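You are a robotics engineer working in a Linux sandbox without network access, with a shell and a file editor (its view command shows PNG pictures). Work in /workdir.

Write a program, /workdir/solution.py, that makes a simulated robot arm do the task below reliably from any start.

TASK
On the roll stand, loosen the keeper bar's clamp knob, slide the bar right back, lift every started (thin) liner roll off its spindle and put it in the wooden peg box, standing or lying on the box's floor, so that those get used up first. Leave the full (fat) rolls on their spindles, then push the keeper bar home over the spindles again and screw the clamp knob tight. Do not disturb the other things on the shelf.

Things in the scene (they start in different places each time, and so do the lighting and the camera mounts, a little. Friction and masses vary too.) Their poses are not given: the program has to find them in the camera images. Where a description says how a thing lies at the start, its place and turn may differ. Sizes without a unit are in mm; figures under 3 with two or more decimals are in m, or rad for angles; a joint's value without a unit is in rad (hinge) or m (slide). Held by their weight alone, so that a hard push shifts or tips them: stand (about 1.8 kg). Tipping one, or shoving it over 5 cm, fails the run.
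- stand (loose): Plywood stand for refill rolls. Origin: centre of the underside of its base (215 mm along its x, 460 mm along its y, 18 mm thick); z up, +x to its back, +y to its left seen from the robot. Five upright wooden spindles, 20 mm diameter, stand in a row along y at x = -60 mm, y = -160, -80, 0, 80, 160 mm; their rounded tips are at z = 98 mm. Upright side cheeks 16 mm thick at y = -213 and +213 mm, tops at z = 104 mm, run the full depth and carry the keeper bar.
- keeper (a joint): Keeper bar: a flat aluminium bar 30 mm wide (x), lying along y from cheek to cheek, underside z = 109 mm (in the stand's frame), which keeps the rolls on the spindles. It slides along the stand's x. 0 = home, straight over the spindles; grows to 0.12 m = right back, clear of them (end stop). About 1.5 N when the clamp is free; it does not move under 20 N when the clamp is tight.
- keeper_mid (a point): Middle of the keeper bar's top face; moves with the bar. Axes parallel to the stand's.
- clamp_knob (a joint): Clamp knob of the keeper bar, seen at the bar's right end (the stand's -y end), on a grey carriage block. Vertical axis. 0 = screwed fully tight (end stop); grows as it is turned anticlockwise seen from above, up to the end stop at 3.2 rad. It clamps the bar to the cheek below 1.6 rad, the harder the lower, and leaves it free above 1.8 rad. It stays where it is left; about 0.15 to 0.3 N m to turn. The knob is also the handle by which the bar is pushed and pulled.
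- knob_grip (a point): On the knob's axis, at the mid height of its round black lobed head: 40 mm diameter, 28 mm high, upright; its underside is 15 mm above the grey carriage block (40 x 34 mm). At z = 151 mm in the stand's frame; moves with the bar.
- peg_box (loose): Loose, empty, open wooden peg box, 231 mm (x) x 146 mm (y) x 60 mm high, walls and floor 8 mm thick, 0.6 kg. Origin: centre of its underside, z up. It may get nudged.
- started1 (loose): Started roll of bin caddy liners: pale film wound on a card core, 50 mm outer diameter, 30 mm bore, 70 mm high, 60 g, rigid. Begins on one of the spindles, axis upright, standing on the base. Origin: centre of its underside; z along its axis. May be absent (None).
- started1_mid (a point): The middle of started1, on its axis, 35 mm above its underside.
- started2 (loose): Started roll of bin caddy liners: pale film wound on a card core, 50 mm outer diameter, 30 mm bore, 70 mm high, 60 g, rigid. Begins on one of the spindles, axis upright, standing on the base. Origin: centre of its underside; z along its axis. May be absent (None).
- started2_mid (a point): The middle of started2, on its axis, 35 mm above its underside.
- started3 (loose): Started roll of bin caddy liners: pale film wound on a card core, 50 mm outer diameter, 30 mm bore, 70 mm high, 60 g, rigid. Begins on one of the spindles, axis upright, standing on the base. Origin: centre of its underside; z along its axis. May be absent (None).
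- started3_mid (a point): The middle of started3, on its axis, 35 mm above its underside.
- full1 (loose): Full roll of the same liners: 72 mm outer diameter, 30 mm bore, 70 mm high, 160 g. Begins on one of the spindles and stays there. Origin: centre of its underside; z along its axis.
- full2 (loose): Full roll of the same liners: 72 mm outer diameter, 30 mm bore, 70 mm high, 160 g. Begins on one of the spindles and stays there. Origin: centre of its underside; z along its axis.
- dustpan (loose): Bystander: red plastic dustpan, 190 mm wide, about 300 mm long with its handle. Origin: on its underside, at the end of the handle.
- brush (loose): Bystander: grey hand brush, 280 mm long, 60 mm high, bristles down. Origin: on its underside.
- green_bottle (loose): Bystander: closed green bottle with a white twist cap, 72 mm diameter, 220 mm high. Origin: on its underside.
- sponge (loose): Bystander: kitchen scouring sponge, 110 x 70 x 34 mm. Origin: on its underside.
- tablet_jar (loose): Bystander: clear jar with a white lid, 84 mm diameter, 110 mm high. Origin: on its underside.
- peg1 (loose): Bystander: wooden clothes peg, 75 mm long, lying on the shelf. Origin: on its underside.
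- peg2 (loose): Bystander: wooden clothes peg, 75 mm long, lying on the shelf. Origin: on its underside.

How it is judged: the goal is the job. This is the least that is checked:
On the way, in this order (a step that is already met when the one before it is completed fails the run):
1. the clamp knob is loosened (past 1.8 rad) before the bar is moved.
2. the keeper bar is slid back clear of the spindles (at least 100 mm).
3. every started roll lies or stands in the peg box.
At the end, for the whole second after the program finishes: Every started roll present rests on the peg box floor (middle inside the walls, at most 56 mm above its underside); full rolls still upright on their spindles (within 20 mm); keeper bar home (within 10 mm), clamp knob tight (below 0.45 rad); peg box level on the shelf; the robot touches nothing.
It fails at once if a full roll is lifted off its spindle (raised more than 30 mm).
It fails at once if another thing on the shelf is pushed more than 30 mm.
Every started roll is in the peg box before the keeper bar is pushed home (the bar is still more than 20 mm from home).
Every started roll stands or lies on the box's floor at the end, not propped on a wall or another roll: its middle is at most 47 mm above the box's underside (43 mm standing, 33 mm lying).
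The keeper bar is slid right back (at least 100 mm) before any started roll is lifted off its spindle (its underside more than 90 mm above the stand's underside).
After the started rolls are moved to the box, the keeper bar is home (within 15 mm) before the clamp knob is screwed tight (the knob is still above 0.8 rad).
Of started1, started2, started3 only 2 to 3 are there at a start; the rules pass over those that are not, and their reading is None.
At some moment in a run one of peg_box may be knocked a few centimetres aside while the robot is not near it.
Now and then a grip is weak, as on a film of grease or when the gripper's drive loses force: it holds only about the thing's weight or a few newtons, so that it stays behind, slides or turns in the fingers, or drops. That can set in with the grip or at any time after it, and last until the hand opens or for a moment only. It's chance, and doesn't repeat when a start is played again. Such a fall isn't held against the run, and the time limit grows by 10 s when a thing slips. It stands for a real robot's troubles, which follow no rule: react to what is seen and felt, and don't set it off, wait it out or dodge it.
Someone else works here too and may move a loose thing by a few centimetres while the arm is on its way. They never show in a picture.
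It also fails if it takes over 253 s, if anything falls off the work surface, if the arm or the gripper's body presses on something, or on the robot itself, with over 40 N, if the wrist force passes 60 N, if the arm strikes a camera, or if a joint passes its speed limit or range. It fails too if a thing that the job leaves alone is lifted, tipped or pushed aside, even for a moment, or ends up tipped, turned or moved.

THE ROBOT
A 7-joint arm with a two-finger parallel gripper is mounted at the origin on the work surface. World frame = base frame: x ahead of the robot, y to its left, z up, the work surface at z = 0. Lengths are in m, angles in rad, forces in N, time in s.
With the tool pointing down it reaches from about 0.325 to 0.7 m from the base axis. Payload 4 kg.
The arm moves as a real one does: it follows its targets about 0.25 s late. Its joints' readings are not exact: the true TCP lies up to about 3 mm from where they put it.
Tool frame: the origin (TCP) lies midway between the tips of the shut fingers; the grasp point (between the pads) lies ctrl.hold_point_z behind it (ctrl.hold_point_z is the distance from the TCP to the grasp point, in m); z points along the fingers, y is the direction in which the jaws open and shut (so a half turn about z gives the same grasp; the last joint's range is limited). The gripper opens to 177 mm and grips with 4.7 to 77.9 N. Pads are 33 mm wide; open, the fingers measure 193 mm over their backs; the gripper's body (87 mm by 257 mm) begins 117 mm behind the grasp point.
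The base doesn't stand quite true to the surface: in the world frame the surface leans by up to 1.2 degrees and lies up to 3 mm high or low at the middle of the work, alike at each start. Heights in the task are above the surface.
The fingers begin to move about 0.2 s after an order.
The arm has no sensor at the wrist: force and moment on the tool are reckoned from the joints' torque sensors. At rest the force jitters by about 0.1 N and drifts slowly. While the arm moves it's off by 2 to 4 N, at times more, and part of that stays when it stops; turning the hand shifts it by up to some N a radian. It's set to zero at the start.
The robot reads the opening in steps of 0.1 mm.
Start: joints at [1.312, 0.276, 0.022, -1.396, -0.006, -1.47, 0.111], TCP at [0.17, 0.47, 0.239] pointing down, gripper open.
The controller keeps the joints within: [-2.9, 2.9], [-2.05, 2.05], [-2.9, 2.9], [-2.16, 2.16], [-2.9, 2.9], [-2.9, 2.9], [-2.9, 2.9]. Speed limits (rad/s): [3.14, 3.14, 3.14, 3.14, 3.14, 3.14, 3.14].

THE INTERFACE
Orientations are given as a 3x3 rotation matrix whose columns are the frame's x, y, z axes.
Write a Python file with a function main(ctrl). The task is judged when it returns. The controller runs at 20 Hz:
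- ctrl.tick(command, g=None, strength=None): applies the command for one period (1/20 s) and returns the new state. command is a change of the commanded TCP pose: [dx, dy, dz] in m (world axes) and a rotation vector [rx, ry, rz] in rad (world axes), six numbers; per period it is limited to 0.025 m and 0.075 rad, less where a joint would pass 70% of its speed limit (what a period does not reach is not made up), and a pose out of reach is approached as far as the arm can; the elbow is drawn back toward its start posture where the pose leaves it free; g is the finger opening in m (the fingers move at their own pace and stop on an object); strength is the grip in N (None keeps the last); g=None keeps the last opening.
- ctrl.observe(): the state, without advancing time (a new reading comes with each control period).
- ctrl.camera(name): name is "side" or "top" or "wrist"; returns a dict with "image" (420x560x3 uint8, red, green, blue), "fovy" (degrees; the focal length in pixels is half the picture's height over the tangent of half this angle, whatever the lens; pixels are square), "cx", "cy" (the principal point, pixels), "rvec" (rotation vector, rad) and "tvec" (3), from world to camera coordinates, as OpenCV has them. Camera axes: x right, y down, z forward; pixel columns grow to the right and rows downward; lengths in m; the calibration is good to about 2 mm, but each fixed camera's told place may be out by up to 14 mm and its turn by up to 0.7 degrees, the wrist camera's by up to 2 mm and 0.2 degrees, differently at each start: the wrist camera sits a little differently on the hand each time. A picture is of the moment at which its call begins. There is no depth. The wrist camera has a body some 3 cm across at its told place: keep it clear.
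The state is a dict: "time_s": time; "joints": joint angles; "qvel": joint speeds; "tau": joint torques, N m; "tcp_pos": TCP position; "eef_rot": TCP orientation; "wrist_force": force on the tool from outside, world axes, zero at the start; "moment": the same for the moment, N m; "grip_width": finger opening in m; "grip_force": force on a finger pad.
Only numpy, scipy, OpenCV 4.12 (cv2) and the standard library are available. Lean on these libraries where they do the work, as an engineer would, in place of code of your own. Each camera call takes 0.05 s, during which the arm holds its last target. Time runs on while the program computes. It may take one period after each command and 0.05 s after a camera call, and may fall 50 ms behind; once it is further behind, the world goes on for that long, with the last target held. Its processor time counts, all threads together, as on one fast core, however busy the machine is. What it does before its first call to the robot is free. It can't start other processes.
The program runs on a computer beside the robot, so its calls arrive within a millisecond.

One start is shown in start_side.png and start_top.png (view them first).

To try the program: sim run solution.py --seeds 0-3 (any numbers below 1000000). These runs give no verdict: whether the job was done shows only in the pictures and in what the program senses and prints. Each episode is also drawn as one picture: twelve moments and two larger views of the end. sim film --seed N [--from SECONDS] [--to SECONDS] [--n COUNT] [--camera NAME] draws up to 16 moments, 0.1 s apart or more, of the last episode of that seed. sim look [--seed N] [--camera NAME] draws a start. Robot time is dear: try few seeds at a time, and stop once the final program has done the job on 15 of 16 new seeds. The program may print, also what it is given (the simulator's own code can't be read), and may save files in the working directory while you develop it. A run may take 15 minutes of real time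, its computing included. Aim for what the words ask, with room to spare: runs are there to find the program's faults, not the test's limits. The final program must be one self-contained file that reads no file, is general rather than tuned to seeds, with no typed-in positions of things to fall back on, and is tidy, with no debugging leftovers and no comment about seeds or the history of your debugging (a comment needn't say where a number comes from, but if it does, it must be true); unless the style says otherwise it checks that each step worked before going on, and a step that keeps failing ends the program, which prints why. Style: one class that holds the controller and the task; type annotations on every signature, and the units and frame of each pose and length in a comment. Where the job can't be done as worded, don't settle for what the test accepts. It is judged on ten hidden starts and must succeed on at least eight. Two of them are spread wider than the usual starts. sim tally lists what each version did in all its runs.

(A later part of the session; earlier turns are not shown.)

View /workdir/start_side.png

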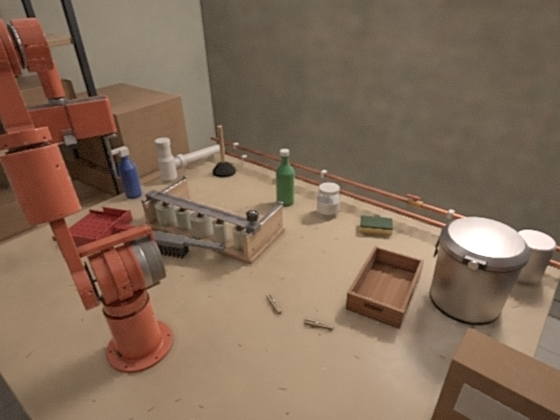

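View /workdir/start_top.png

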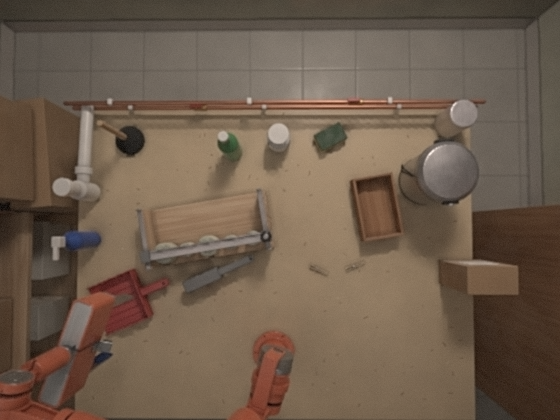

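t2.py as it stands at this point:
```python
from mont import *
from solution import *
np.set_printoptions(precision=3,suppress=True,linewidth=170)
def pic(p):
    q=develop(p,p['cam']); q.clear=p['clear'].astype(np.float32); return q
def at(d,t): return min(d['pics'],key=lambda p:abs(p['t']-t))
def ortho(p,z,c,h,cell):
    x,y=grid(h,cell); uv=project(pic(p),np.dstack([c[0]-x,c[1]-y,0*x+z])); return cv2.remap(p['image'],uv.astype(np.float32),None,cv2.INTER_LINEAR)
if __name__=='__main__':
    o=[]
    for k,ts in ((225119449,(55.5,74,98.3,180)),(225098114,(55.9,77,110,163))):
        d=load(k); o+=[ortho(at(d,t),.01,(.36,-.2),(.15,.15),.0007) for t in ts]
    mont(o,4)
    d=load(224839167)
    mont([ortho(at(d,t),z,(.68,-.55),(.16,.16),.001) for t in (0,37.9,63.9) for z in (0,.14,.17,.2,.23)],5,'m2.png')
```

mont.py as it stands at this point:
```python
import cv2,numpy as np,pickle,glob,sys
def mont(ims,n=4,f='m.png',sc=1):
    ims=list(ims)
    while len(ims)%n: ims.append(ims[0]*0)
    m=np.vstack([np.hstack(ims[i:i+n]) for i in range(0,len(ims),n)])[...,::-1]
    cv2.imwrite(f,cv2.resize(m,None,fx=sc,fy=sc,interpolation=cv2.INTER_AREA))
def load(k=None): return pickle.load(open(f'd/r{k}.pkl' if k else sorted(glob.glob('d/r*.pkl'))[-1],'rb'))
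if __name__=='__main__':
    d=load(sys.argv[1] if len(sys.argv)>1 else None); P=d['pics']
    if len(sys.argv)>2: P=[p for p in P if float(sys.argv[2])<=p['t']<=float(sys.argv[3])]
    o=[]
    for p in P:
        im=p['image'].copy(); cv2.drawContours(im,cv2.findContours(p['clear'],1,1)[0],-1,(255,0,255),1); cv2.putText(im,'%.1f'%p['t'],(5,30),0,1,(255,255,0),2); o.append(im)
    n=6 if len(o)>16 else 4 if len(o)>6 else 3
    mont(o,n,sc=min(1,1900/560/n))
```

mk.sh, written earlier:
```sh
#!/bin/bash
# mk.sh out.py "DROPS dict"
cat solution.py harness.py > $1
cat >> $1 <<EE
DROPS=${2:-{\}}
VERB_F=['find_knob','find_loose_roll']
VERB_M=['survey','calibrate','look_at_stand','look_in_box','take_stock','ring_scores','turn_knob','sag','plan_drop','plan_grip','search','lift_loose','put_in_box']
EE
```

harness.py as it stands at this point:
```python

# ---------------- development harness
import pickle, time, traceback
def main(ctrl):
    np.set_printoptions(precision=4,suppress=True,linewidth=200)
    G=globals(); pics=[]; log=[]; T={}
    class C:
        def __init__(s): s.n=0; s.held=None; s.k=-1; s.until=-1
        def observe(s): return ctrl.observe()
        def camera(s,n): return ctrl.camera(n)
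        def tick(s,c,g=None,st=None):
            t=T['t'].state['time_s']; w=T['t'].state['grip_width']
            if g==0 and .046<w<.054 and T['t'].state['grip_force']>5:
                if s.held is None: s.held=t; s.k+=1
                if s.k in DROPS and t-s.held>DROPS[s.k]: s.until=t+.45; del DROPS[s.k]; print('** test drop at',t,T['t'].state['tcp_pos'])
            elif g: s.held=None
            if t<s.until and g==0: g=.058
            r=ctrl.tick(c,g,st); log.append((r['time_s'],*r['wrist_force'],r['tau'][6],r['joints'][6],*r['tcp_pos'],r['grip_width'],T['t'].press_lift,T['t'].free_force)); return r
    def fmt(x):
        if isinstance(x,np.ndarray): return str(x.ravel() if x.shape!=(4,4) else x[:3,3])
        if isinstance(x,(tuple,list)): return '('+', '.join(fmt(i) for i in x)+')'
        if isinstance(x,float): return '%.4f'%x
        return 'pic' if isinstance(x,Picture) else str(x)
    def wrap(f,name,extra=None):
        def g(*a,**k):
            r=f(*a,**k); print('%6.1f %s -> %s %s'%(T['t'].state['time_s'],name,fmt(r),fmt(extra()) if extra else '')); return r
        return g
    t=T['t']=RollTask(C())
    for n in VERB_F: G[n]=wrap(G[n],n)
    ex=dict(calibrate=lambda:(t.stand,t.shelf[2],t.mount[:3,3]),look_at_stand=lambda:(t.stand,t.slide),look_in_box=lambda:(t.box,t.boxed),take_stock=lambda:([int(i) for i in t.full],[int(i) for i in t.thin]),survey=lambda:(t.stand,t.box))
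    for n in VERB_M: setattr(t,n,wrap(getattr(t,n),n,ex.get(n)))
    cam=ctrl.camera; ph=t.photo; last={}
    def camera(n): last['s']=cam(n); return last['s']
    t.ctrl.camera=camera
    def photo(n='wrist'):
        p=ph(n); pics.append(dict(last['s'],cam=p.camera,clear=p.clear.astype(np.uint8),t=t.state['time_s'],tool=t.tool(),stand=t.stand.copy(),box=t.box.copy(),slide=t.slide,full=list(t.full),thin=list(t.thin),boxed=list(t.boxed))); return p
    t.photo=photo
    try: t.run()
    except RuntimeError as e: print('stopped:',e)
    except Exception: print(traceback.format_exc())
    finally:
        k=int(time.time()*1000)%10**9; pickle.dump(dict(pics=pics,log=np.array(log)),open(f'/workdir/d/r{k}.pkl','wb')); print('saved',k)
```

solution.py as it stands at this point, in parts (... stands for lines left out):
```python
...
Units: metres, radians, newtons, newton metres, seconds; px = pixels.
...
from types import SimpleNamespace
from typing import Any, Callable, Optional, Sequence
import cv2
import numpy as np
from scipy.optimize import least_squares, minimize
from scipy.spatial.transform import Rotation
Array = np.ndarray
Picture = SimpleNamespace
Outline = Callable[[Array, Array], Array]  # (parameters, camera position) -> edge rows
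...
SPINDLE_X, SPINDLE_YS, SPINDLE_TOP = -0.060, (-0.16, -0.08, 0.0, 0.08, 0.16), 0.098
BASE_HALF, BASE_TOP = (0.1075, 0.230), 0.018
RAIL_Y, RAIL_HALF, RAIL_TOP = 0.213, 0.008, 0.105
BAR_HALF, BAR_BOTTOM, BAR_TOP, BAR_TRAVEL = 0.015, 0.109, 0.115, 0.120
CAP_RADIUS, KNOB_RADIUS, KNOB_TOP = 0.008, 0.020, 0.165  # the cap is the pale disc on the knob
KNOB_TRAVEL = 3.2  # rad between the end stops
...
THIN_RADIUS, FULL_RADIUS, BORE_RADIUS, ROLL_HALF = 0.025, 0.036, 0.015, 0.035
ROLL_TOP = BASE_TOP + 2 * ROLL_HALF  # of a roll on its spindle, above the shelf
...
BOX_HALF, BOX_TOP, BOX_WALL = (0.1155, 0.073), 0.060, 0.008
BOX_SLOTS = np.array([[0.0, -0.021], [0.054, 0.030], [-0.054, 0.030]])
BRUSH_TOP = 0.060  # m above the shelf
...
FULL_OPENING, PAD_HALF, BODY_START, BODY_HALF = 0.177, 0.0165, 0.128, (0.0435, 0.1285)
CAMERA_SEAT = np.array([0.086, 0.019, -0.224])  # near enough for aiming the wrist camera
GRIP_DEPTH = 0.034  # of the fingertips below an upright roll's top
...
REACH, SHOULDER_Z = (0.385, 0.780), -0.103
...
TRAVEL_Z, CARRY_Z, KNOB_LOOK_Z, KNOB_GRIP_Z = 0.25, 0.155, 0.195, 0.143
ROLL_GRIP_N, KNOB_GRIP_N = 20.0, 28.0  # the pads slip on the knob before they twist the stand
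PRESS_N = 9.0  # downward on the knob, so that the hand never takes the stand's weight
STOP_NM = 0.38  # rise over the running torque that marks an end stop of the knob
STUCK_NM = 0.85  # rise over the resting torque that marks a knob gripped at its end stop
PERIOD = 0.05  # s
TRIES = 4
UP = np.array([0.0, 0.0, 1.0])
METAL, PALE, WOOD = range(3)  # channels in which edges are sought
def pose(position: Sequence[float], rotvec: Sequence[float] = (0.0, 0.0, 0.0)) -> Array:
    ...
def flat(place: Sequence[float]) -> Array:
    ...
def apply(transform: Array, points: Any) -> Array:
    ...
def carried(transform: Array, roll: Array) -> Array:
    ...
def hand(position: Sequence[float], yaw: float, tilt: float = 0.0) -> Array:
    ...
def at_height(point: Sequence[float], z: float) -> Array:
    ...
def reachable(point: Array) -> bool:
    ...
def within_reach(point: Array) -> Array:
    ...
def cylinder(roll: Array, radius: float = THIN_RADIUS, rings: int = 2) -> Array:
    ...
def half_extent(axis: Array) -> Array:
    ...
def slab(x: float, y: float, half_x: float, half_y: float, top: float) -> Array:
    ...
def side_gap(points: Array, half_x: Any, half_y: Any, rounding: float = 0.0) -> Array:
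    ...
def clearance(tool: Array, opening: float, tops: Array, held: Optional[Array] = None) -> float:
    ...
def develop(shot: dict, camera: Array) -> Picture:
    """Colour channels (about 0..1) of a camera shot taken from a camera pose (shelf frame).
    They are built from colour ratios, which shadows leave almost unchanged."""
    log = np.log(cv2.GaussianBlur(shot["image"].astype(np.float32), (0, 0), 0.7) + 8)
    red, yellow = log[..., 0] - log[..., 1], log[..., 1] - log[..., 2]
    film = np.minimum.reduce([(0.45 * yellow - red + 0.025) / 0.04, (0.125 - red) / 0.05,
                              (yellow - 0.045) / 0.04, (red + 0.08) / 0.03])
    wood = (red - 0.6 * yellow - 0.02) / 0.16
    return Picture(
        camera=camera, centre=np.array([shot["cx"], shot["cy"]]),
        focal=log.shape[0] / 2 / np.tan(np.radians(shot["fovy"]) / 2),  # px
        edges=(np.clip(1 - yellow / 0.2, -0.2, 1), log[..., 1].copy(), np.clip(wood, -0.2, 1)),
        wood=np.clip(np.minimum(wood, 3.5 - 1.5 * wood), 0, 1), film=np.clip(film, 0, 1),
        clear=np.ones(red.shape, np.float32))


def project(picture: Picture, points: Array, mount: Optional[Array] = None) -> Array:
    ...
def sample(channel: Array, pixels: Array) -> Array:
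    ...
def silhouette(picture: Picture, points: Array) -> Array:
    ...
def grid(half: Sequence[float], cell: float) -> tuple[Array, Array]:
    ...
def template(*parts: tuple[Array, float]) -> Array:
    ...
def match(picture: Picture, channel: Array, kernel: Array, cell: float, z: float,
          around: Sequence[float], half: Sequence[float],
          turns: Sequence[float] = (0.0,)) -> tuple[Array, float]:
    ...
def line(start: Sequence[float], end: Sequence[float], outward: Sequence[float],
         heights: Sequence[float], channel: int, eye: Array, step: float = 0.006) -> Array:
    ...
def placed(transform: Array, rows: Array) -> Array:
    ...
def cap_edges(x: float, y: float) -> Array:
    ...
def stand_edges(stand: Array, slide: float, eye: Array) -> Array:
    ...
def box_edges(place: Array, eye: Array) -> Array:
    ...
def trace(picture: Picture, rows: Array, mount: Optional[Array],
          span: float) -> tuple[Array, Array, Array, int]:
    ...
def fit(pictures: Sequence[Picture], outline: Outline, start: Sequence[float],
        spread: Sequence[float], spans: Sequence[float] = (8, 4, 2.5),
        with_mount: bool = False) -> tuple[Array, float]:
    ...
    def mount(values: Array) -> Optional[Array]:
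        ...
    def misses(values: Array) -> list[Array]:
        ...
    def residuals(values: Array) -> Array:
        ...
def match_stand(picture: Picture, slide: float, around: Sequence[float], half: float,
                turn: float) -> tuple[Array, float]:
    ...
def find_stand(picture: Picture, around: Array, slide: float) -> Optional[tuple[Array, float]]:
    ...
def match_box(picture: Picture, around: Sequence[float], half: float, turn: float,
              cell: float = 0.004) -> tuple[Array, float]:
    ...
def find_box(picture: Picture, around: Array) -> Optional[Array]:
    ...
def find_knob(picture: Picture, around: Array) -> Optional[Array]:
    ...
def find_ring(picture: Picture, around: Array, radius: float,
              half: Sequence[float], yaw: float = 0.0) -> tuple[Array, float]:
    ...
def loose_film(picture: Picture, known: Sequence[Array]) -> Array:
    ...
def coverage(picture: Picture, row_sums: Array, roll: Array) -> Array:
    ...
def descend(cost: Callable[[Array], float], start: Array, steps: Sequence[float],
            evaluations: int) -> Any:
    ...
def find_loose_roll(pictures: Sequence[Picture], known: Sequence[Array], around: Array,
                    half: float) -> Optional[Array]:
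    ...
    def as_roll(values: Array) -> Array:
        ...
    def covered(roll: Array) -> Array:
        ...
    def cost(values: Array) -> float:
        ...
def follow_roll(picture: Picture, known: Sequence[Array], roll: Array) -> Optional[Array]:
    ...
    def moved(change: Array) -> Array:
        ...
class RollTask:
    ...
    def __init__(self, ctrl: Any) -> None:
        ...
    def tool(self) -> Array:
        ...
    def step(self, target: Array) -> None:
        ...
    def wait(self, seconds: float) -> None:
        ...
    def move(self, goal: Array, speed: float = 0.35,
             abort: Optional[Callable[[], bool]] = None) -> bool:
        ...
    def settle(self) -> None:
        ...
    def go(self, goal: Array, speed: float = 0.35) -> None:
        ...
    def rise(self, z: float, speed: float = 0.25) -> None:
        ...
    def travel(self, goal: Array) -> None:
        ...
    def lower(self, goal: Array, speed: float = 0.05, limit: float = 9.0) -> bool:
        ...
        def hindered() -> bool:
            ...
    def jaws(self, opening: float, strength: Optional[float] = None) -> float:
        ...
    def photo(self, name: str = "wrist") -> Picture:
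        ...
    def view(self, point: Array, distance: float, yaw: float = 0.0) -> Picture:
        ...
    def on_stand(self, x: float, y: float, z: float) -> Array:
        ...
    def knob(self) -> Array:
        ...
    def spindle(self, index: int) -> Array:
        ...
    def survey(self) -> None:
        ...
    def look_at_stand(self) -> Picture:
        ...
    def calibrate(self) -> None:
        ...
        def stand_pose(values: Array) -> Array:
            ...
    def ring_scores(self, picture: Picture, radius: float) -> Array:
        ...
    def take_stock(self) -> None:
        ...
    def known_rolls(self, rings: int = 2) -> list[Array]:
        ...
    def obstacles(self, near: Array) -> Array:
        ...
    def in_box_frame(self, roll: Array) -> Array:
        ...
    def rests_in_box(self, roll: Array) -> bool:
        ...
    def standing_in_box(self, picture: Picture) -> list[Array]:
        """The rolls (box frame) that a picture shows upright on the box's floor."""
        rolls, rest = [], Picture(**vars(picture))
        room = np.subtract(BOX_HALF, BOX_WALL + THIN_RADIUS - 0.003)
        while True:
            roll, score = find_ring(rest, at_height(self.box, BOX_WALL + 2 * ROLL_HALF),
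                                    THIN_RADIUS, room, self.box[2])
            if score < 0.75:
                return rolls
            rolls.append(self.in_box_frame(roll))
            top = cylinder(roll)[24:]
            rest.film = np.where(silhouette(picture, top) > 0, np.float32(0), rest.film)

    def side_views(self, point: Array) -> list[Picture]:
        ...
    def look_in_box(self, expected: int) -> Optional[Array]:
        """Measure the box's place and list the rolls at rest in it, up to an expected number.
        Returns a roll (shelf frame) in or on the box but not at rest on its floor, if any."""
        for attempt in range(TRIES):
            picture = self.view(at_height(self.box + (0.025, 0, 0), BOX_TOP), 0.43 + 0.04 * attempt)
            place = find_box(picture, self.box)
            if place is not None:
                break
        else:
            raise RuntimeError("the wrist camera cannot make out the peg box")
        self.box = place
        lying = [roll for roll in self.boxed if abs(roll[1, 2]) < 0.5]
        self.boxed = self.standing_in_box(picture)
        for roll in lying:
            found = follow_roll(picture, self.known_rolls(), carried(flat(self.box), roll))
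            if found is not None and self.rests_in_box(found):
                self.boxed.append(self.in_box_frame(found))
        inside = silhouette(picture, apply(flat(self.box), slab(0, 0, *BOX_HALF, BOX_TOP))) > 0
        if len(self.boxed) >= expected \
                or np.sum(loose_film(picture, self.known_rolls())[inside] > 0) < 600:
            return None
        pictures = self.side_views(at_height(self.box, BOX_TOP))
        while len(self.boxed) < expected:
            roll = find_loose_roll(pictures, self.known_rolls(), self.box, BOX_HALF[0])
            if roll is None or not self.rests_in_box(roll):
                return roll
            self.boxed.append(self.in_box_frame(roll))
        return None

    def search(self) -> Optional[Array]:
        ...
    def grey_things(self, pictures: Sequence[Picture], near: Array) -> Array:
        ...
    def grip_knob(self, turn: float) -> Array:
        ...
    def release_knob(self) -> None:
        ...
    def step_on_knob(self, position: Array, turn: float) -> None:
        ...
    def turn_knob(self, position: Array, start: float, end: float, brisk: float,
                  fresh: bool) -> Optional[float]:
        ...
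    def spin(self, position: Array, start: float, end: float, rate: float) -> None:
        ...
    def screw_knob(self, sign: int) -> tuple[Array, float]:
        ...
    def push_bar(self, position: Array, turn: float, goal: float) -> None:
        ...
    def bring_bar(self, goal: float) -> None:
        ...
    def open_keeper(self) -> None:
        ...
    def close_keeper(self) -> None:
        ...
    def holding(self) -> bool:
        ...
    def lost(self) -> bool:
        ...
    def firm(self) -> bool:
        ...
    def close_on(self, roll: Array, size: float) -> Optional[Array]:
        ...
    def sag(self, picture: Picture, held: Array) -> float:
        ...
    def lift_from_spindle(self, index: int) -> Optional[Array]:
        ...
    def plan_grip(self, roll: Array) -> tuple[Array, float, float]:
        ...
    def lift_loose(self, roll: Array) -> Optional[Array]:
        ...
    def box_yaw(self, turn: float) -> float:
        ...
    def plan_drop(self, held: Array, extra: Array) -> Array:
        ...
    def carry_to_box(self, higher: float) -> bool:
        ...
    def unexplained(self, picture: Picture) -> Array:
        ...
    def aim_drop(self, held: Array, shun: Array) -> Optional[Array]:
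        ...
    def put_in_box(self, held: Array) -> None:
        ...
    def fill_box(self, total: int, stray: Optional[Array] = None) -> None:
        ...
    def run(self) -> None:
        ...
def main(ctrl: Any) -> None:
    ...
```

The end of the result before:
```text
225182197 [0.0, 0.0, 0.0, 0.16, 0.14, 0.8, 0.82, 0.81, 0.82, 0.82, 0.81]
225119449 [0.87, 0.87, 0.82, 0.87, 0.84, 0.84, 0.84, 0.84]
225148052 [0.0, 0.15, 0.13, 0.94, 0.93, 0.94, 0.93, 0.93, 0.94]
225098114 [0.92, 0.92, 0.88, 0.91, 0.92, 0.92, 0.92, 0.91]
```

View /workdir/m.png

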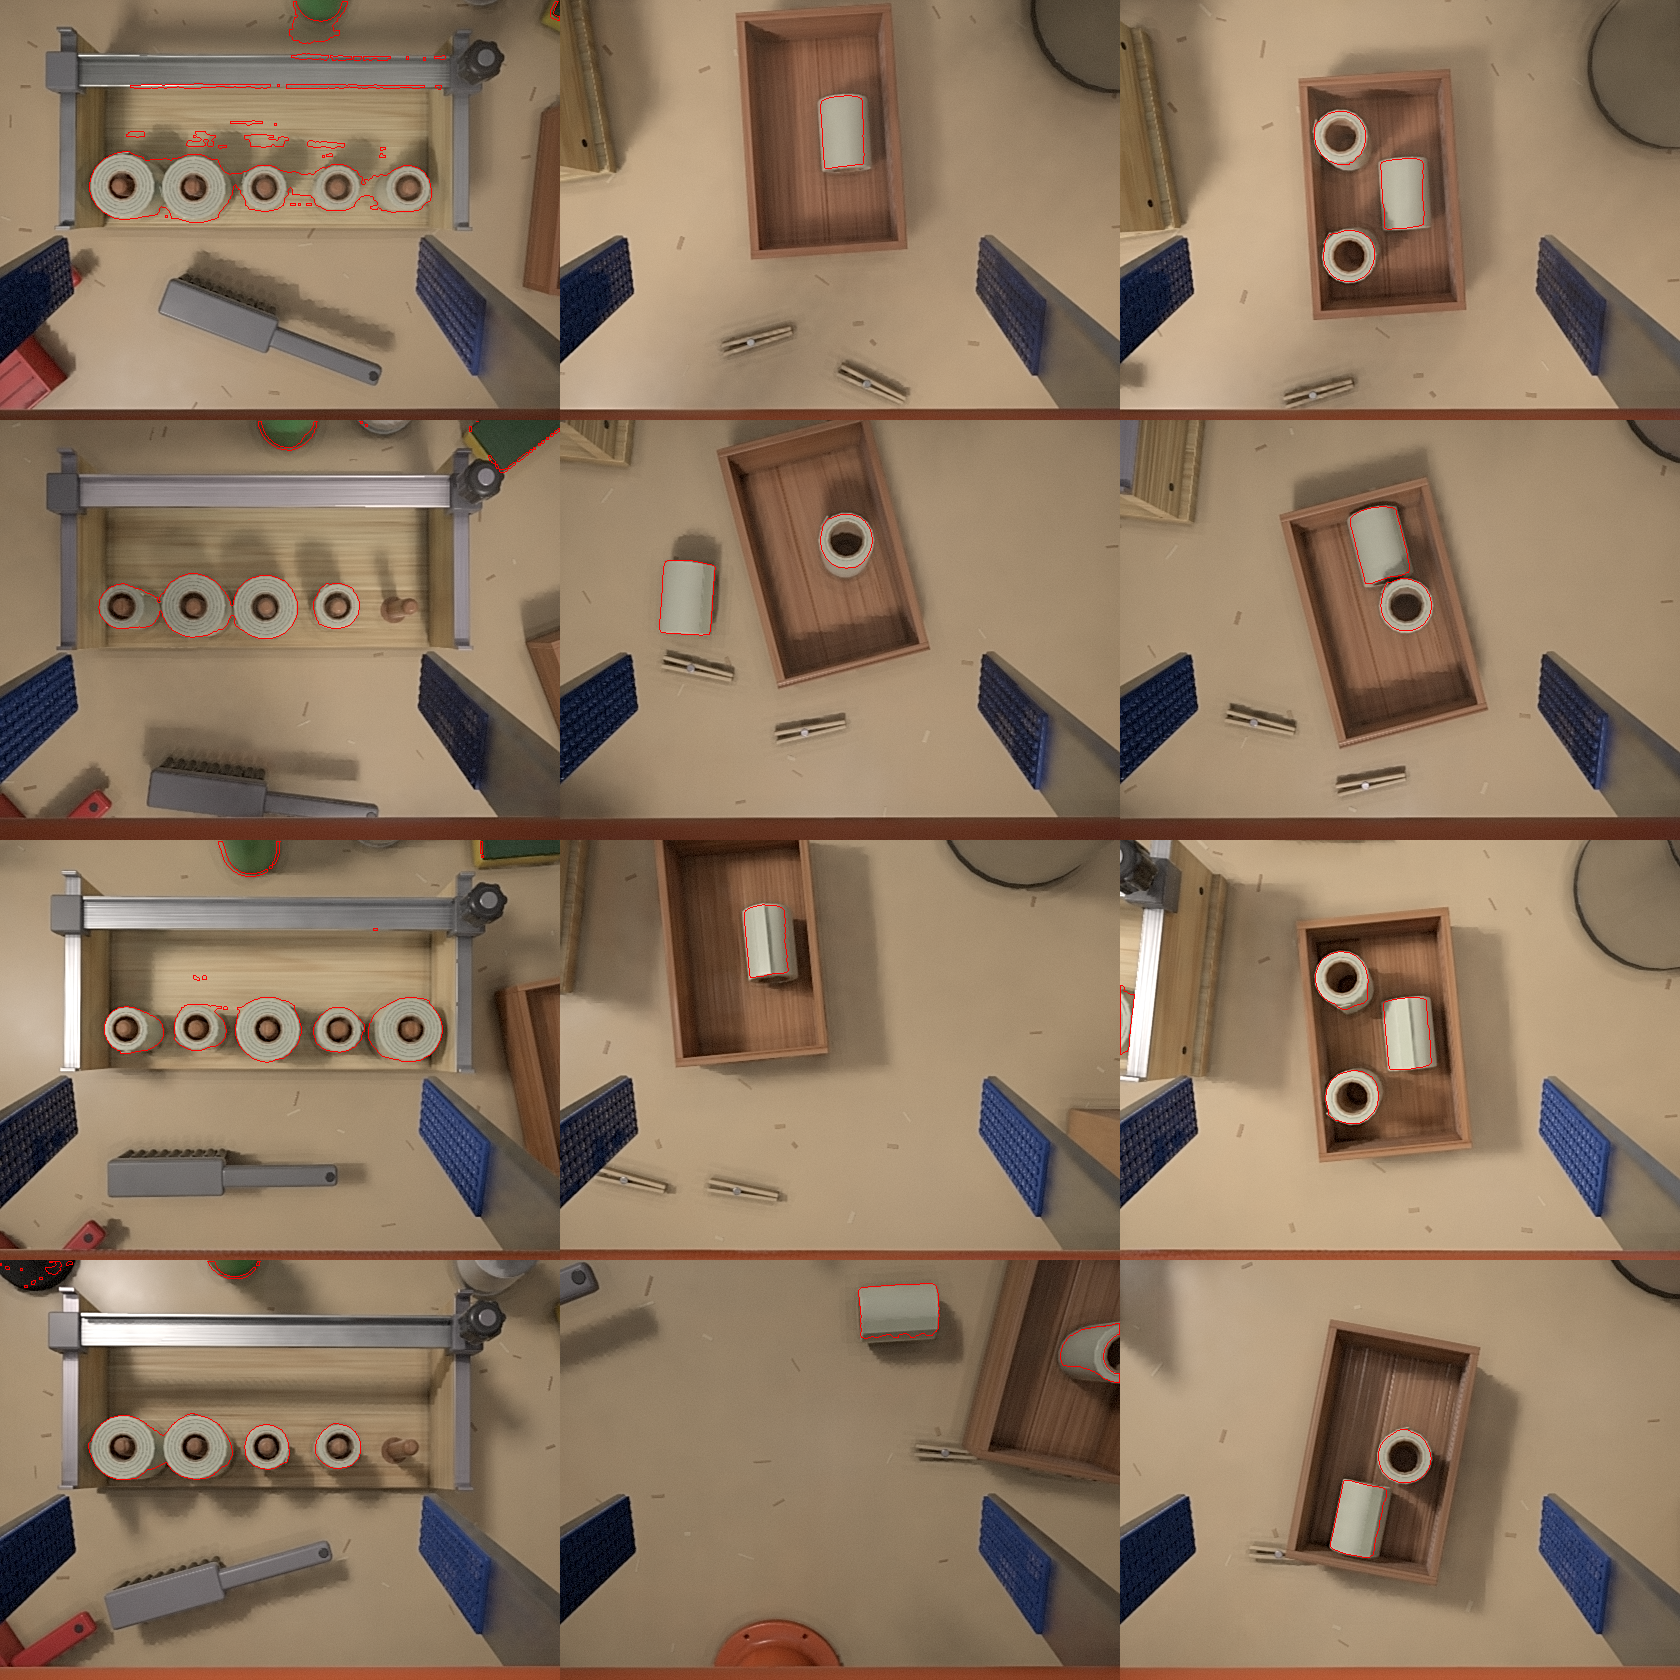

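```bash
cd /workdir; cat > t4.py <<'E'
from t2 import *
import sys,glob
for f in sys.argv[1:]:
    d=load(f); p=[p for p in d['pics'][1:] if p['tool'][2,3]>.24 and p['slide']>.1 and p['full']][0]
    q=pic(p); L=np.log(cv2.GaussianBlur(p['image'].astype(np.float32),(0,0),.7)+8); a=L[...,0]-L[...,1]; b=L[...,1]-L[...,2]
    def st(P):
        uv=project(q,apply(flat(p['stand']),P))[None]; return ' | '.join(str(np.percentile(sample(c,uv),(5,50,95))) for c in (a,b))
    an=np.linspace(0,6.28,50); ring=np.vstack([np.c_[-.06+.025*np.cos(an),SPINDLE_YS[i]+.025*np.sin(an),0*an+.088] for i in p['full']])
    print(f,'film',st(ring),'\n   bar',st(slab(.06,0,.01,.17,.115)),'\n   ply',st(slab(.01,0,.02,.17,.018)),'\n   tab',st(slab(-.15,0,.02,.17,0)))
E
python3 t4.py 224839167 225182197 225119449 225148052 225098114
for s in $(seq 20 31); do sim look --seed $s --camera side; done | awk '{print $2}' > l.txt; python3 -c "
import cv2;from mont import mont
mont([cv2.resize(cv2.imread(f.strip())[130:330,110:450,::-1],None,fx=1.4,fy=1.4,interpolation=2) for f in open('l.txt')],4)"
```

View /workdir/m.png

```text
224839167 film [0. 0. 0.] | [0. 0. 0.] 
   bar [0. 0. 0.] | [0. 0. 0.] 
   ply [0. 0. 0.] | [0. 0. 0.] 
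   tab [0. 0. 0.] | [0. 0. 0.]
225182197 film [0.013 0.015 0.02 ] | [0.104 0.106 0.112] 
   bar [0.008 0.015 0.019] | [0.035 0.042 0.047] 
   ply [0.106 0.12  0.137] | [0.237 0.253 0.278] 
   tab [0.133 0.14  0.158] | [0.193 0.206 0.223]
225119449 film [0.015 0.019 0.022] | [0.108 0.113 0.121] 
   bar [0.056 0.059 0.067] | [-0.011 -0.004  0.001] 
   ply [0.12  0.145 0.17 ] | [0.24  0.269 0.299] 
   tab [0.136 0.144 0.148] | [0.196 0.214 0.225]
225148052 film [0.008 0.011 0.013] | [0.112 0.116 0.12 ] 
   bar [0.016 0.019 0.023] | [0.007 0.01  0.014] 
   ply [0.112 0.125 0.155] | [0.214 0.234 0.267] 
   tab [0.128 0.136 0.139] | [0.195 0.215 0.221]
225098114 film [0.009 0.012 0.014] | [0.105 0.111 0.117] 
   bar [0.002 0.024 0.033] | [0.008 0.015 0.021] 
   ply [0.141 0.159 0.19 ] | [0.229 0.251 0.289] 
   tab [0.134 0.139 0.158] | [0.206 0.214 0.235]
```

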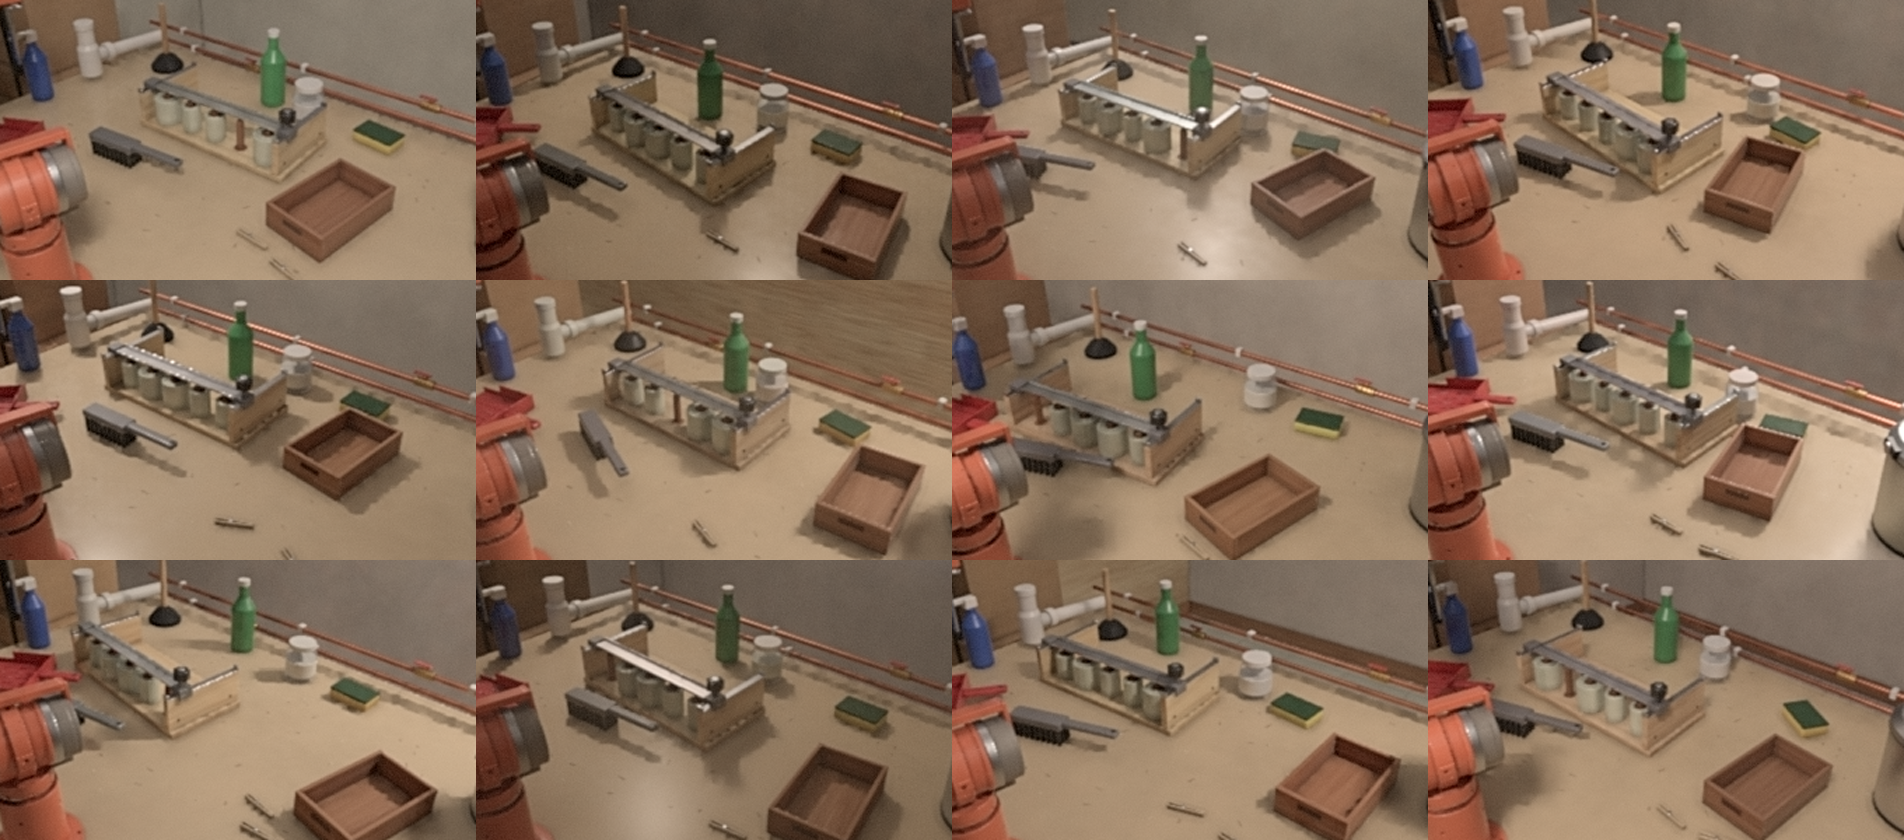

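```bash
cd /workdir; python3 - <<'E'
s=open('solution.py').read()
def rep(a,b):
    global s
    assert s.count(a)==1,a
    s=s.replace(a,b)
def sub(a,b,new):
    global s
    i=s.index(a); j=s.index(b,i); s=s[:i]+new+s[j:]
sub("    film = np.minimum.reduce","    wood = (red",'''    film = np.minimum.reduce([(0.45 * yellow - red + 0.025) / 0.04, (0.115 - red) / 0.05,
                              (yellow - 0.05) / 0.035])
    film[cv2.erode(cv2.blur(red, (3, 3)), np.ones((13, 13))) < -0.07] = 0  # green, and its fringe
''')
rep("if score < 0.75:","if score < 0.6:")
sub("        inside = silhouette(picture, apply(flat(self.box), slab","        pictures = self.side_views(at_height(self.box",'''        leftover = cv2.morphologyEx((loose_film(picture, self.known_rolls()) > 0).astype(np.uint8),
                                    cv2.MORPH_OPEN, np.ones((5, 5)))
        leftover &= silhouette(picture, apply(flat(self.box), slab(0, 0, *BOX_HALF, BOX_TOP)))
        if leftover.sum() < 500:  # px
            return None
        if len(self.boxed) >= expected:  # one of them is not as level as it looked
            self.boxed = [roll for roll in self.boxed if np.sum(leftover & silhouette(
                picture, apply(flat(self.box), cylinder(roll, THIN_RADIUS + 0.012)))) < 150]
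''')
open('solution.py','w').write(s)
s=open('harness.py').read()
rep("if s.k in DROPS and t-s.held>DROPS[s.k]:","if s.k in DROPS and (DROPS[s.k](T['t'],t-s.held) if callable(DROPS[s.k]) else t-s.held>DROPS[s.k]):")
rep("            if t<s.until and g==0: g=.058\n","""            if t<s.until and g==0: g=.058
            if g==0 and st==KNOB_GRIP_N:
                if s.kt is None: s.kt=t; s.kk+=1
                a,b=DROPS.get('k%d'%s.kk,(0,0))
                if a<t-s.kt<b: g=.0415
            else: s.kt=None
""")
rep("s.until=-1","s.until=-1; s.kt=None; s.kk=-1")
rep("T['t'].free_force))","T['t'].free_force,r['grip_force']))")
s+='''
def inbox(t): return apply(np.linalg.inv(flat(t.box)),t.tool()[:3,3])
def wall(m): return lambda t,dt: max(abs(inbox(t)[0])-.1155,abs(inbox(t)[1])-.073)<m
'''
open('harness.py','w').write(s)
E
sed -i "s/'find_loose_roll'/'find_loose_roll','follow_roll'/; s/'look_at_stand',//" mk.sh
./mk.sh dev.py "{0:1.9,1:wall(0.03)}";  ./mk.sh dev2.py "{'k0':(2.5,99),1:wall(-0.03),'k3':(2,3)}"; sim run dev.py --seeds 23-24 & sim run dev2.py --seeds 27-28 > o2.txt; wait; cat o2.txt
```

```text
seed 23: ran (171.78 s, 2.33 s of it while the program computed)
  peaks (forces smoothed over 0.04 s; joint_speed as a share of its limit): {'wrist_N': 18.85, 'joint_speed': 0.7}; upsets: ['peg_box was moved 27 mm at 5.6 s', 'peg_box knocked at 32.9 s']
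  printed:
       0.0 survey -> None ([ 0.5248  0.1296 -0.08  ], [ 0.5358 -0.2423  0.24  ])
      12.8 calibrate -> None ([ 0.523   0.1325 -0.0886], [ 0.0033 -0.0193  0.9998  0.0009], [-0.0014  0.0009  0.0014])
      14.6 find_knob -> [ 0.4448 -0.0742  0.165 ] 
      23.6 turn_knob -> 1.4855 
      25.9 turn_knob -> 1.5029 
      36.0 take_stock -> None ((0, 1), (2, 3, 4))
      37.5 take_stock -> None ((0, 1), (2, 3, 4))
      44.7 sag -> 0.0020 
    ** test drop at 44.9083 [0.4627 0.1406 0.1542]
    the roll fell on its way into the box
      46.4 put_in_box -> None 
      49.4 look_in_box -> None ([ 0.5014 -0.2219  0.2104], ())
      52.3 take_stock -> None ((0, 1), (3, 4))
      59.5 find_loose_roll -> [ 0.36    0.1565  0.041  -0.0046  0.0362  0.9993] 
      59.5 search -> [ 0.36    0.1565  0.041  -0.0046  0.0362  0.9993] 
      59.5 plan_grip -> ([0.36   0.1565 0.0429], 0.0500, 0.0720) 
      61.6 follow_roll -> [0.3603 0.1574 0.041  0.0355 0.0085 0.9993] 
      61.6 plan_grip -> ([0.3603 0.1574 0.0429], 0.0500, 0.0720) 
      66.7 lift_loose -> [-0.0005  0.      0.0017  0.035  -0.0092 -0.9993] 
    ** test drop at 70.15 [ 0.4058 -0.141   0.1698]
      72.0 sag -> 0.0340 
      72.0 plan_drop -> [ 0.5067 -0.2424  0.0706] 
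    the roll fell on its way into the box
      72.7 put_in_box -> None 
      81.4 find_loose_roll -> [ 0.4462 -0.2608  0.0267  0.6688  0.7423 -0.0418] 
      81.4 look_in_box -> None ([ 0.5008 -0.2221  0.2106], ([-0.0615 -0.0264  0.0267  0.8092  0.5861 -0.0418]))
      84.9 take_stock -> None ((0, 1), (3, 4))
      92.7 sag -> 0.0020 
      97.5 sag -> 0.0020 
      97.5 plan_drop -> [ 0.5488 -0.1825  0.0456] 
     102.7 put_in_box -> None 
     106.9 follow_roll -> [ 0.4456 -0.2604  0.0267  0.6267  0.7782 -0.0418] 
     106.9 look_in_box -> None ([ 0.5008 -0.2221  0.2106], ([0.054 0.029 0.043 0.    0.    1.   ], [-0.0619 -0.0259  0.0267  0.7755  0.63   -0.0418]))
     109.8 take_stock -> None ((0, 1), (4))
     117.7 sag -> 0.0020 
     122.9 sag -> 0.0020 
     122.9 plan_drop -> [ 0.5633 -0.2438  0.0456] 
     128.1 put_in_box -> None 
     132.2 follow_roll -> [ 0.4456 -0.2604  0.0267  0.6238  0.7805 -0.0418] 
     132.2 look_in_box -> None ([ 0.5008 -0.2221  0.2112], ([ 0.055 -0.033  0.043  0.     0.     1.   ], [0.054 0.029 0.043 0.    0.    1.   ], [-0.062  -0.0259  0.0267  0.7736  0.6323 -0.0418]))
     137.8 find_knob -> [ 0.5643 -0.0844  0.165 ] 
     152.0 find_knob -> [ 0.4457 -0.0745  0.165 ] 
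     160.4 turn_knob -> -1.4861 
     162.8 turn_knob -> -1.5206 
     170.4 follow_roll -> [ 0.4463 -0.261   0.0267  0.6296  0.7758 -0.0418] 
     170.4 look_in_box -> None ([ 0.5008 -0.2221  0.2099], ([ 0.055 -0.033  0.043  0.     0.     1.   ], [0.054 0.029 0.043 0.    0.    1.   ], [-0.0614 -0.0267  0.0267  0.7774  0.6276 -0.0418]))
    done: 3 started rolls are in the box, the bar is home and clamped
    saved 225646653
seed 24: ran (190.26 s, 2.61 s of it while the program computed)
  peaks (forces smoothed over 0.04 s; joint_speed as a share of its limit): {'wrist_N': 17.25, 'joint_speed': 0.62}; upsets: ['peg_box was moved 35 mm at 16.6 s', 'peg_box knocked at 40.3 s']
  printed:
       0.0 survey -> None ([0.582  0.2038 0.04  ], [ 0.6065 -0.228  -0.08  ])
      12.1 calibrate -> None ([0.5953 0.1867 0.0363], [ 0.001  -0.0135  0.9999  0.0001], [0.0005 0.0024 0.0012])
      14.0 find_knob -> [ 0.5435 -0.0283  0.165 ] 
      23.2 turn_knob -> 1.5566 
      25.6 turn_knob -> 1.5846 
      34.1 take_stock -> None ((2, 3), (0, 1, 4))
      36.3 take_stock -> None ((2, 3), (0, 1, 4))
      43.8 sag -> 0.0080 
    the roll slipped on its way off the spindle
    ** test drop at 43.9417 [0.5413 0.0265 0.1553]
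      48.9 take_stock -> None ((2, 3), (0, 1, 4))
      56.5 sag -> 0.0040 
    ** test drop at 58.5167 [ 0.5008 -0.1166  0.1648]
      60.5 sag -> 0.0340 
      60.5 plan_drop -> [ 0.5819 -0.2196  0.0684] 
    the roll fell on its way into the box
      61.1 put_in_box -> None 
      69.6 find_loose_roll -> [ 0.4693 -0.2456  0.0289  0.1791  0.9837 -0.0154] 
      69.6 look_in_box -> None ([ 0.5248 -0.2425 -0.123 ], ([-0.0547 -0.0099  0.0289  0.057   0.9983 -0.0154]))
      73.2 take_stock -> None ((2, 3), (1, 4))
      81.1 sag -> 0.0040 
      85.3 sag -> 0.0020 
      85.3 plan_drop -> [ 0.5819 -0.2193  0.0452] 
      90.4 put_in_box -> None 
      94.3 follow_roll -> [ 0.469  -0.2455  0.0289  0.2003  0.9796 -0.0154] 
      94.3 look_in_box -> None ([ 0.5247 -0.2425 -0.1225], ([0.053 0.03  0.043 0.    0.    1.   ], [-0.055  -0.0098  0.0289  0.0791  0.9967 -0.0154]))
      97.4 take_stock -> None ((2, 3), (4))
    the roll slipped on its way off the spindle
     112.1 take_stock -> None ((2, 3), (4))
    the roll slipped on its way off the spindle
     127.8 take_stock -> None ((2, 3), (4))
     136.8 sag -> 0.0020 
     141.9 sag -> 0.0020 
     141.9 plan_drop -> [ 0.5439 -0.2668  0.0461] 
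     146.8 put_in_box -> None 
     150.7 follow_roll -> [ 0.4699 -0.2457  0.0289  0.1801  0.9835 -0.0154] 
     150.7 look_in_box -> None ([ 0.5248 -0.2425 -0.1224], ([ 0.021 -0.022  0.043  0.     0.     1.   ], [0.053 0.03  0.043 0.    0.    1.   ], [-0.0541 -0.0098  0.0289  0.0586  0.9982 -0.0154]))
     157.2 find_knob -> [ 0.6641 -0.0233  0.165 ] 
     170.7 find_knob -> [ 0.5441 -0.0286  0.165 ] 
     178.8 turn_knob -> -1.4760 
     181.1 turn_knob -> -1.5040 
     188.9 follow_roll -> [ 0.4691 -0.2455  0.0289  0.1618  0.9867 -0.0154] 
     188.9 look_in_box -> None ([ 0.5248 -0.2425 -0.1223], ([ 0.021 -0.022  0.043  0.     0.     1.   ], [0.053 0.03  0.043 0.    0.    1.   ], [-0.0549 -0.0098  0.0289  0.0402  0.9991 -0.0154]))
    done: 3 started rolls are in the box, the bar is home and clamped
    saved 225673780
seed 23 drawn, picture: /workdir/pics/film_13_23.png
seed 24 drawn, picture: /workdir/pics/film_13_24.png
2 run
seed 27: ran (198.32 s, 1.57 s of it while the program computed)
  peaks (forces smoothed over 0.04 s; joint_speed as a share of its limit): {'wrist_N': 23.79, 'joint_speed': 0.63}; upsets: ['peg_box was moved 32 mm at 5.5 s']
  printed:
       0.0 survey -> None ([0.598 0.124 0.   ], [ 0.5591 -0.2366  0.24  ])
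      13.0 calibrate -> None ([ 0.5904  0.1264 -0.0212], [ 0.005  -0.0194  0.9998 -0.0024], [-0.002   0.0015  0.0012])
      14.8 find_knob -> [ 0.5257 -0.0852  0.165 ] 
      24.6 turn_knob -> None 
    the knob's end stop was not felt; gripping again
      30.4 find_knob -> [ 0.5257 -0.0851  0.165 ] 
      40.5 turn_knob -> 0.1631 
      42.9 turn_knob -> 0.1943 
      53.0 take_stock -> None ((2, 4), (0, 1, 3))
      54.5 take_stock -> None ((2, 4), (0, 1, 3))
      61.6 sag -> 0.0040 
      65.5 sag -> 0.0020 
      65.5 plan_drop -> [ 0.5302 -0.24    0.0467] 
      70.5 put_in_box -> None 
      74.7 look_in_box -> None ([ 0.5245 -0.2196  0.2337], ([ 0.001 -0.022  0.043  0.     0.     1.   ]))
      77.5 take_stock -> None ((2, 4), (1, 3))
      85.4 sag -> 0.0040 
    ** test drop at 87.8167 [ 0.4912 -0.1834  0.1745]
      89.4 sag -> 0.0340 
      89.4 plan_drop -> [ 0.5706 -0.1778  0.0696] 
    the roll fell on its way into the box
      90.0 put_in_box -> None 
      98.7 find_loose_roll -> [ 0.5357 -0.242   0.1102 -0.131   0.0781  0.9883] 
      98.7 look_in_box -> [ 0.5357 -0.242   0.1102 -0.131   0.0781  0.9883] ([ 0.5245 -0.2196  0.2332], ())
      98.7 plan_grip -> ([ 0.5357 -0.242   0.1146], 0.0500, 0.0720) 
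     101.1 follow_roll -> [ 0.5346 -0.2408  0.1102 -0.1367  0.0677  0.9883] 
     101.1 plan_grip -> ([ 0.5346 -0.2408  0.1146], 0.0500, 0.0720) 
     106.3 lift_loose -> [ 0.0005  0.      0.0062 -0.135  -0.0671 -0.9886] 
     109.3 sag -> -0.0040 
     109.3 plan_drop -> [ 0.5301 -0.2404  0.0485] 
     112.8 sag -> -0.0040 
     112.8 plan_drop -> [ 0.4799 -0.2197  0.0485] 
     116.6 put_in_box -> None 
     120.7 look_in_box -> None ([ 0.5251 -0.2197  0.2347], ([-0.048  0.001  0.043  0.     0.     1.   ], [ 0.001 -0.023  0.043  0.     0.     1.   ]))
     123.5 take_stock -> None ((2, 4), (3))
     132.8 sag -> 0.0020 
     137.4 sag -> 0.0020 
     137.4 plan_drop -> [ 0.5711 -0.1776  0.0463] 
     142.5 put_in_box -> None 
     146.7 look_in_box -> None ([ 0.5251 -0.2197  0.2341], ([0.054 0.03  0.043 0.    0.    1.   ], [-0.048  0.001  0.043  0.     0.     1.   ], [ 0.001 -0.022  0.043  0.     0.     1.   ]))
     152.9 find_knob -> [ 0.6466 -0.0873  0.165 ] 
     166.9 find_knob -> [ 0.5272 -0.086   0.165 ] 
     175.9 turn_knob -> None 
    the knob's end stop was not felt; gripping again
     181.7 find_knob -> [ 0.5277 -0.0861  0.165 ] 
     187.2 turn_knob -> 1.2192 
     189.6 turn_knob -> 1.1920 
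     196.9 look_in_box -> None ([ 0.5251 -0.2197  0.2342], ([0.054 0.03  0.043 0.    0.    1.   ], [-0.048  0.001  0.043  0.     0.     1.   ], [ 0.001 -0.023  0.043  0.     0.     1.   ]))
    done: 3 started rolls are in the box, the bar is home and clamped
    saved 225674353
seed 28: ran (177.75 s, 1.65 s of it while the program computed)
  peaks (forces smoothed over 0.04 s; joint_speed as a share of its limit): {'wrist_N': 26.12, 'joint_speed': 0.65}; upsets: ['peg_box knocked at 42.9 s']
  printed:
       0.0 survey -> None ([ 0.4888  0.281  -0.08  ], [ 0.4602 -0.3693 -0.24  ])
      12.6 calibrate -> None ([ 0.5012  0.2655 -0.1174], [ 0.0052 -0.0172  0.9998 -0.0004], [-0.0003  0.0022  0.001 ])
      14.4 find_knob -> [0.4171 0.061  0.165 ] 
      23.8 turn_knob -> None 
    the knob's end stop was not felt; gripping again
      29.6 find_knob -> [0.4172 0.0609 0.165 ] 
      39.8 turn_knob -> 0.1755 
      42.2 turn_knob -> 0.1951 
      52.2 take_stock -> None ((2, 3), (1, 4))
      53.7 take_stock -> None ((2, 3), (1, 4))
      61.1 sag -> 0.0020 
      66.2 sag -> 0.0020 
      66.2 plan_drop -> [ 0.4004 -0.394   0.046 ] 
      71.2 put_in_box -> None 
      75.0 look_in_box -> None ([ 0.4039 -0.3738 -0.2598], ([ 0.001 -0.021  0.043  0.     0.     1.   ]))
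      78.7 take_stock -> None ((2, 3), (4))
      86.5 sag -> 0.0020 
    ** test drop at 91.05 [ 0.3848 -0.3226  0.1838]
      92.6 sag -> 0.0340 
      92.6 plan_drop -> [ 0.4647 -0.3588  0.0686] 
    the roll fell on its way into the box
      93.2 put_in_box -> None 
     101.3 find_loose_roll -> [ 0.3997 -0.4     0.1079 -0.0956  0.0761  0.9925] 
     101.3 look_in_box -> [ 0.3997 -0.4     0.1079 -0.0956  0.0761  0.9925] ([ 0.4039 -0.3738 -0.2598], ())
     101.3 plan_grip -> ([ 0.3997 -0.4     0.1117], 0.0500, 0.0720) 
     103.4 follow_roll -> [ 0.4003 -0.3987  0.1079 -0.106   0.0608  0.9925] 
     103.4 plan_grip -> ([ 0.4003 -0.3987  0.1117], 0.0500, 0.0720) 
     108.2 lift_loose -> [ 0.0002  0.      0.0039 -0.1063 -0.061  -0.9925] 
     110.9 sag -> -0.0040 
     110.9 plan_drop -> [ 0.3996 -0.3946  0.0457] 
     114.4 sag -> -0.0040 
     114.4 plan_drop -> [ 0.3651 -0.3523  0.0457] 
     119.6 put_in_box -> None 
     123.4 look_in_box -> None ([ 0.4038 -0.3738 -0.2607], ([ 0.006 -0.027  0.043  0.     0.     1.   ], [-0.044  0.007  0.043  0.     0.     1.   ]))
     130.5 find_knob -> [0.5357 0.0482 0.165 ] 
     145.5 find_knob -> [0.4182 0.06   0.165 ] 
     154.5 turn_knob -> None 
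    the knob's end stop was not felt; gripping again
     160.3 find_knob -> [0.4182 0.0599 0.165 ] 
     165.9 turn_knob -> 1.2221 
     168.2 turn_knob -> 1.1953 
     176.4 look_in_box -> None ([ 0.4038 -0.3736 -0.2608], ([ 0.006 -0.027  0.043  0.     0.     1.   ], [-0.044  0.008  0.043  0.     0.     1.   ]))
    done: 2 started rolls are in the box, the bar is home and clamped
    saved 225649456
seed 27 drawn, picture: /workdir/pics/film_15_27.png
seed 28 drawn, picture: /workdir/pics/film_15_28.png
2 run
```

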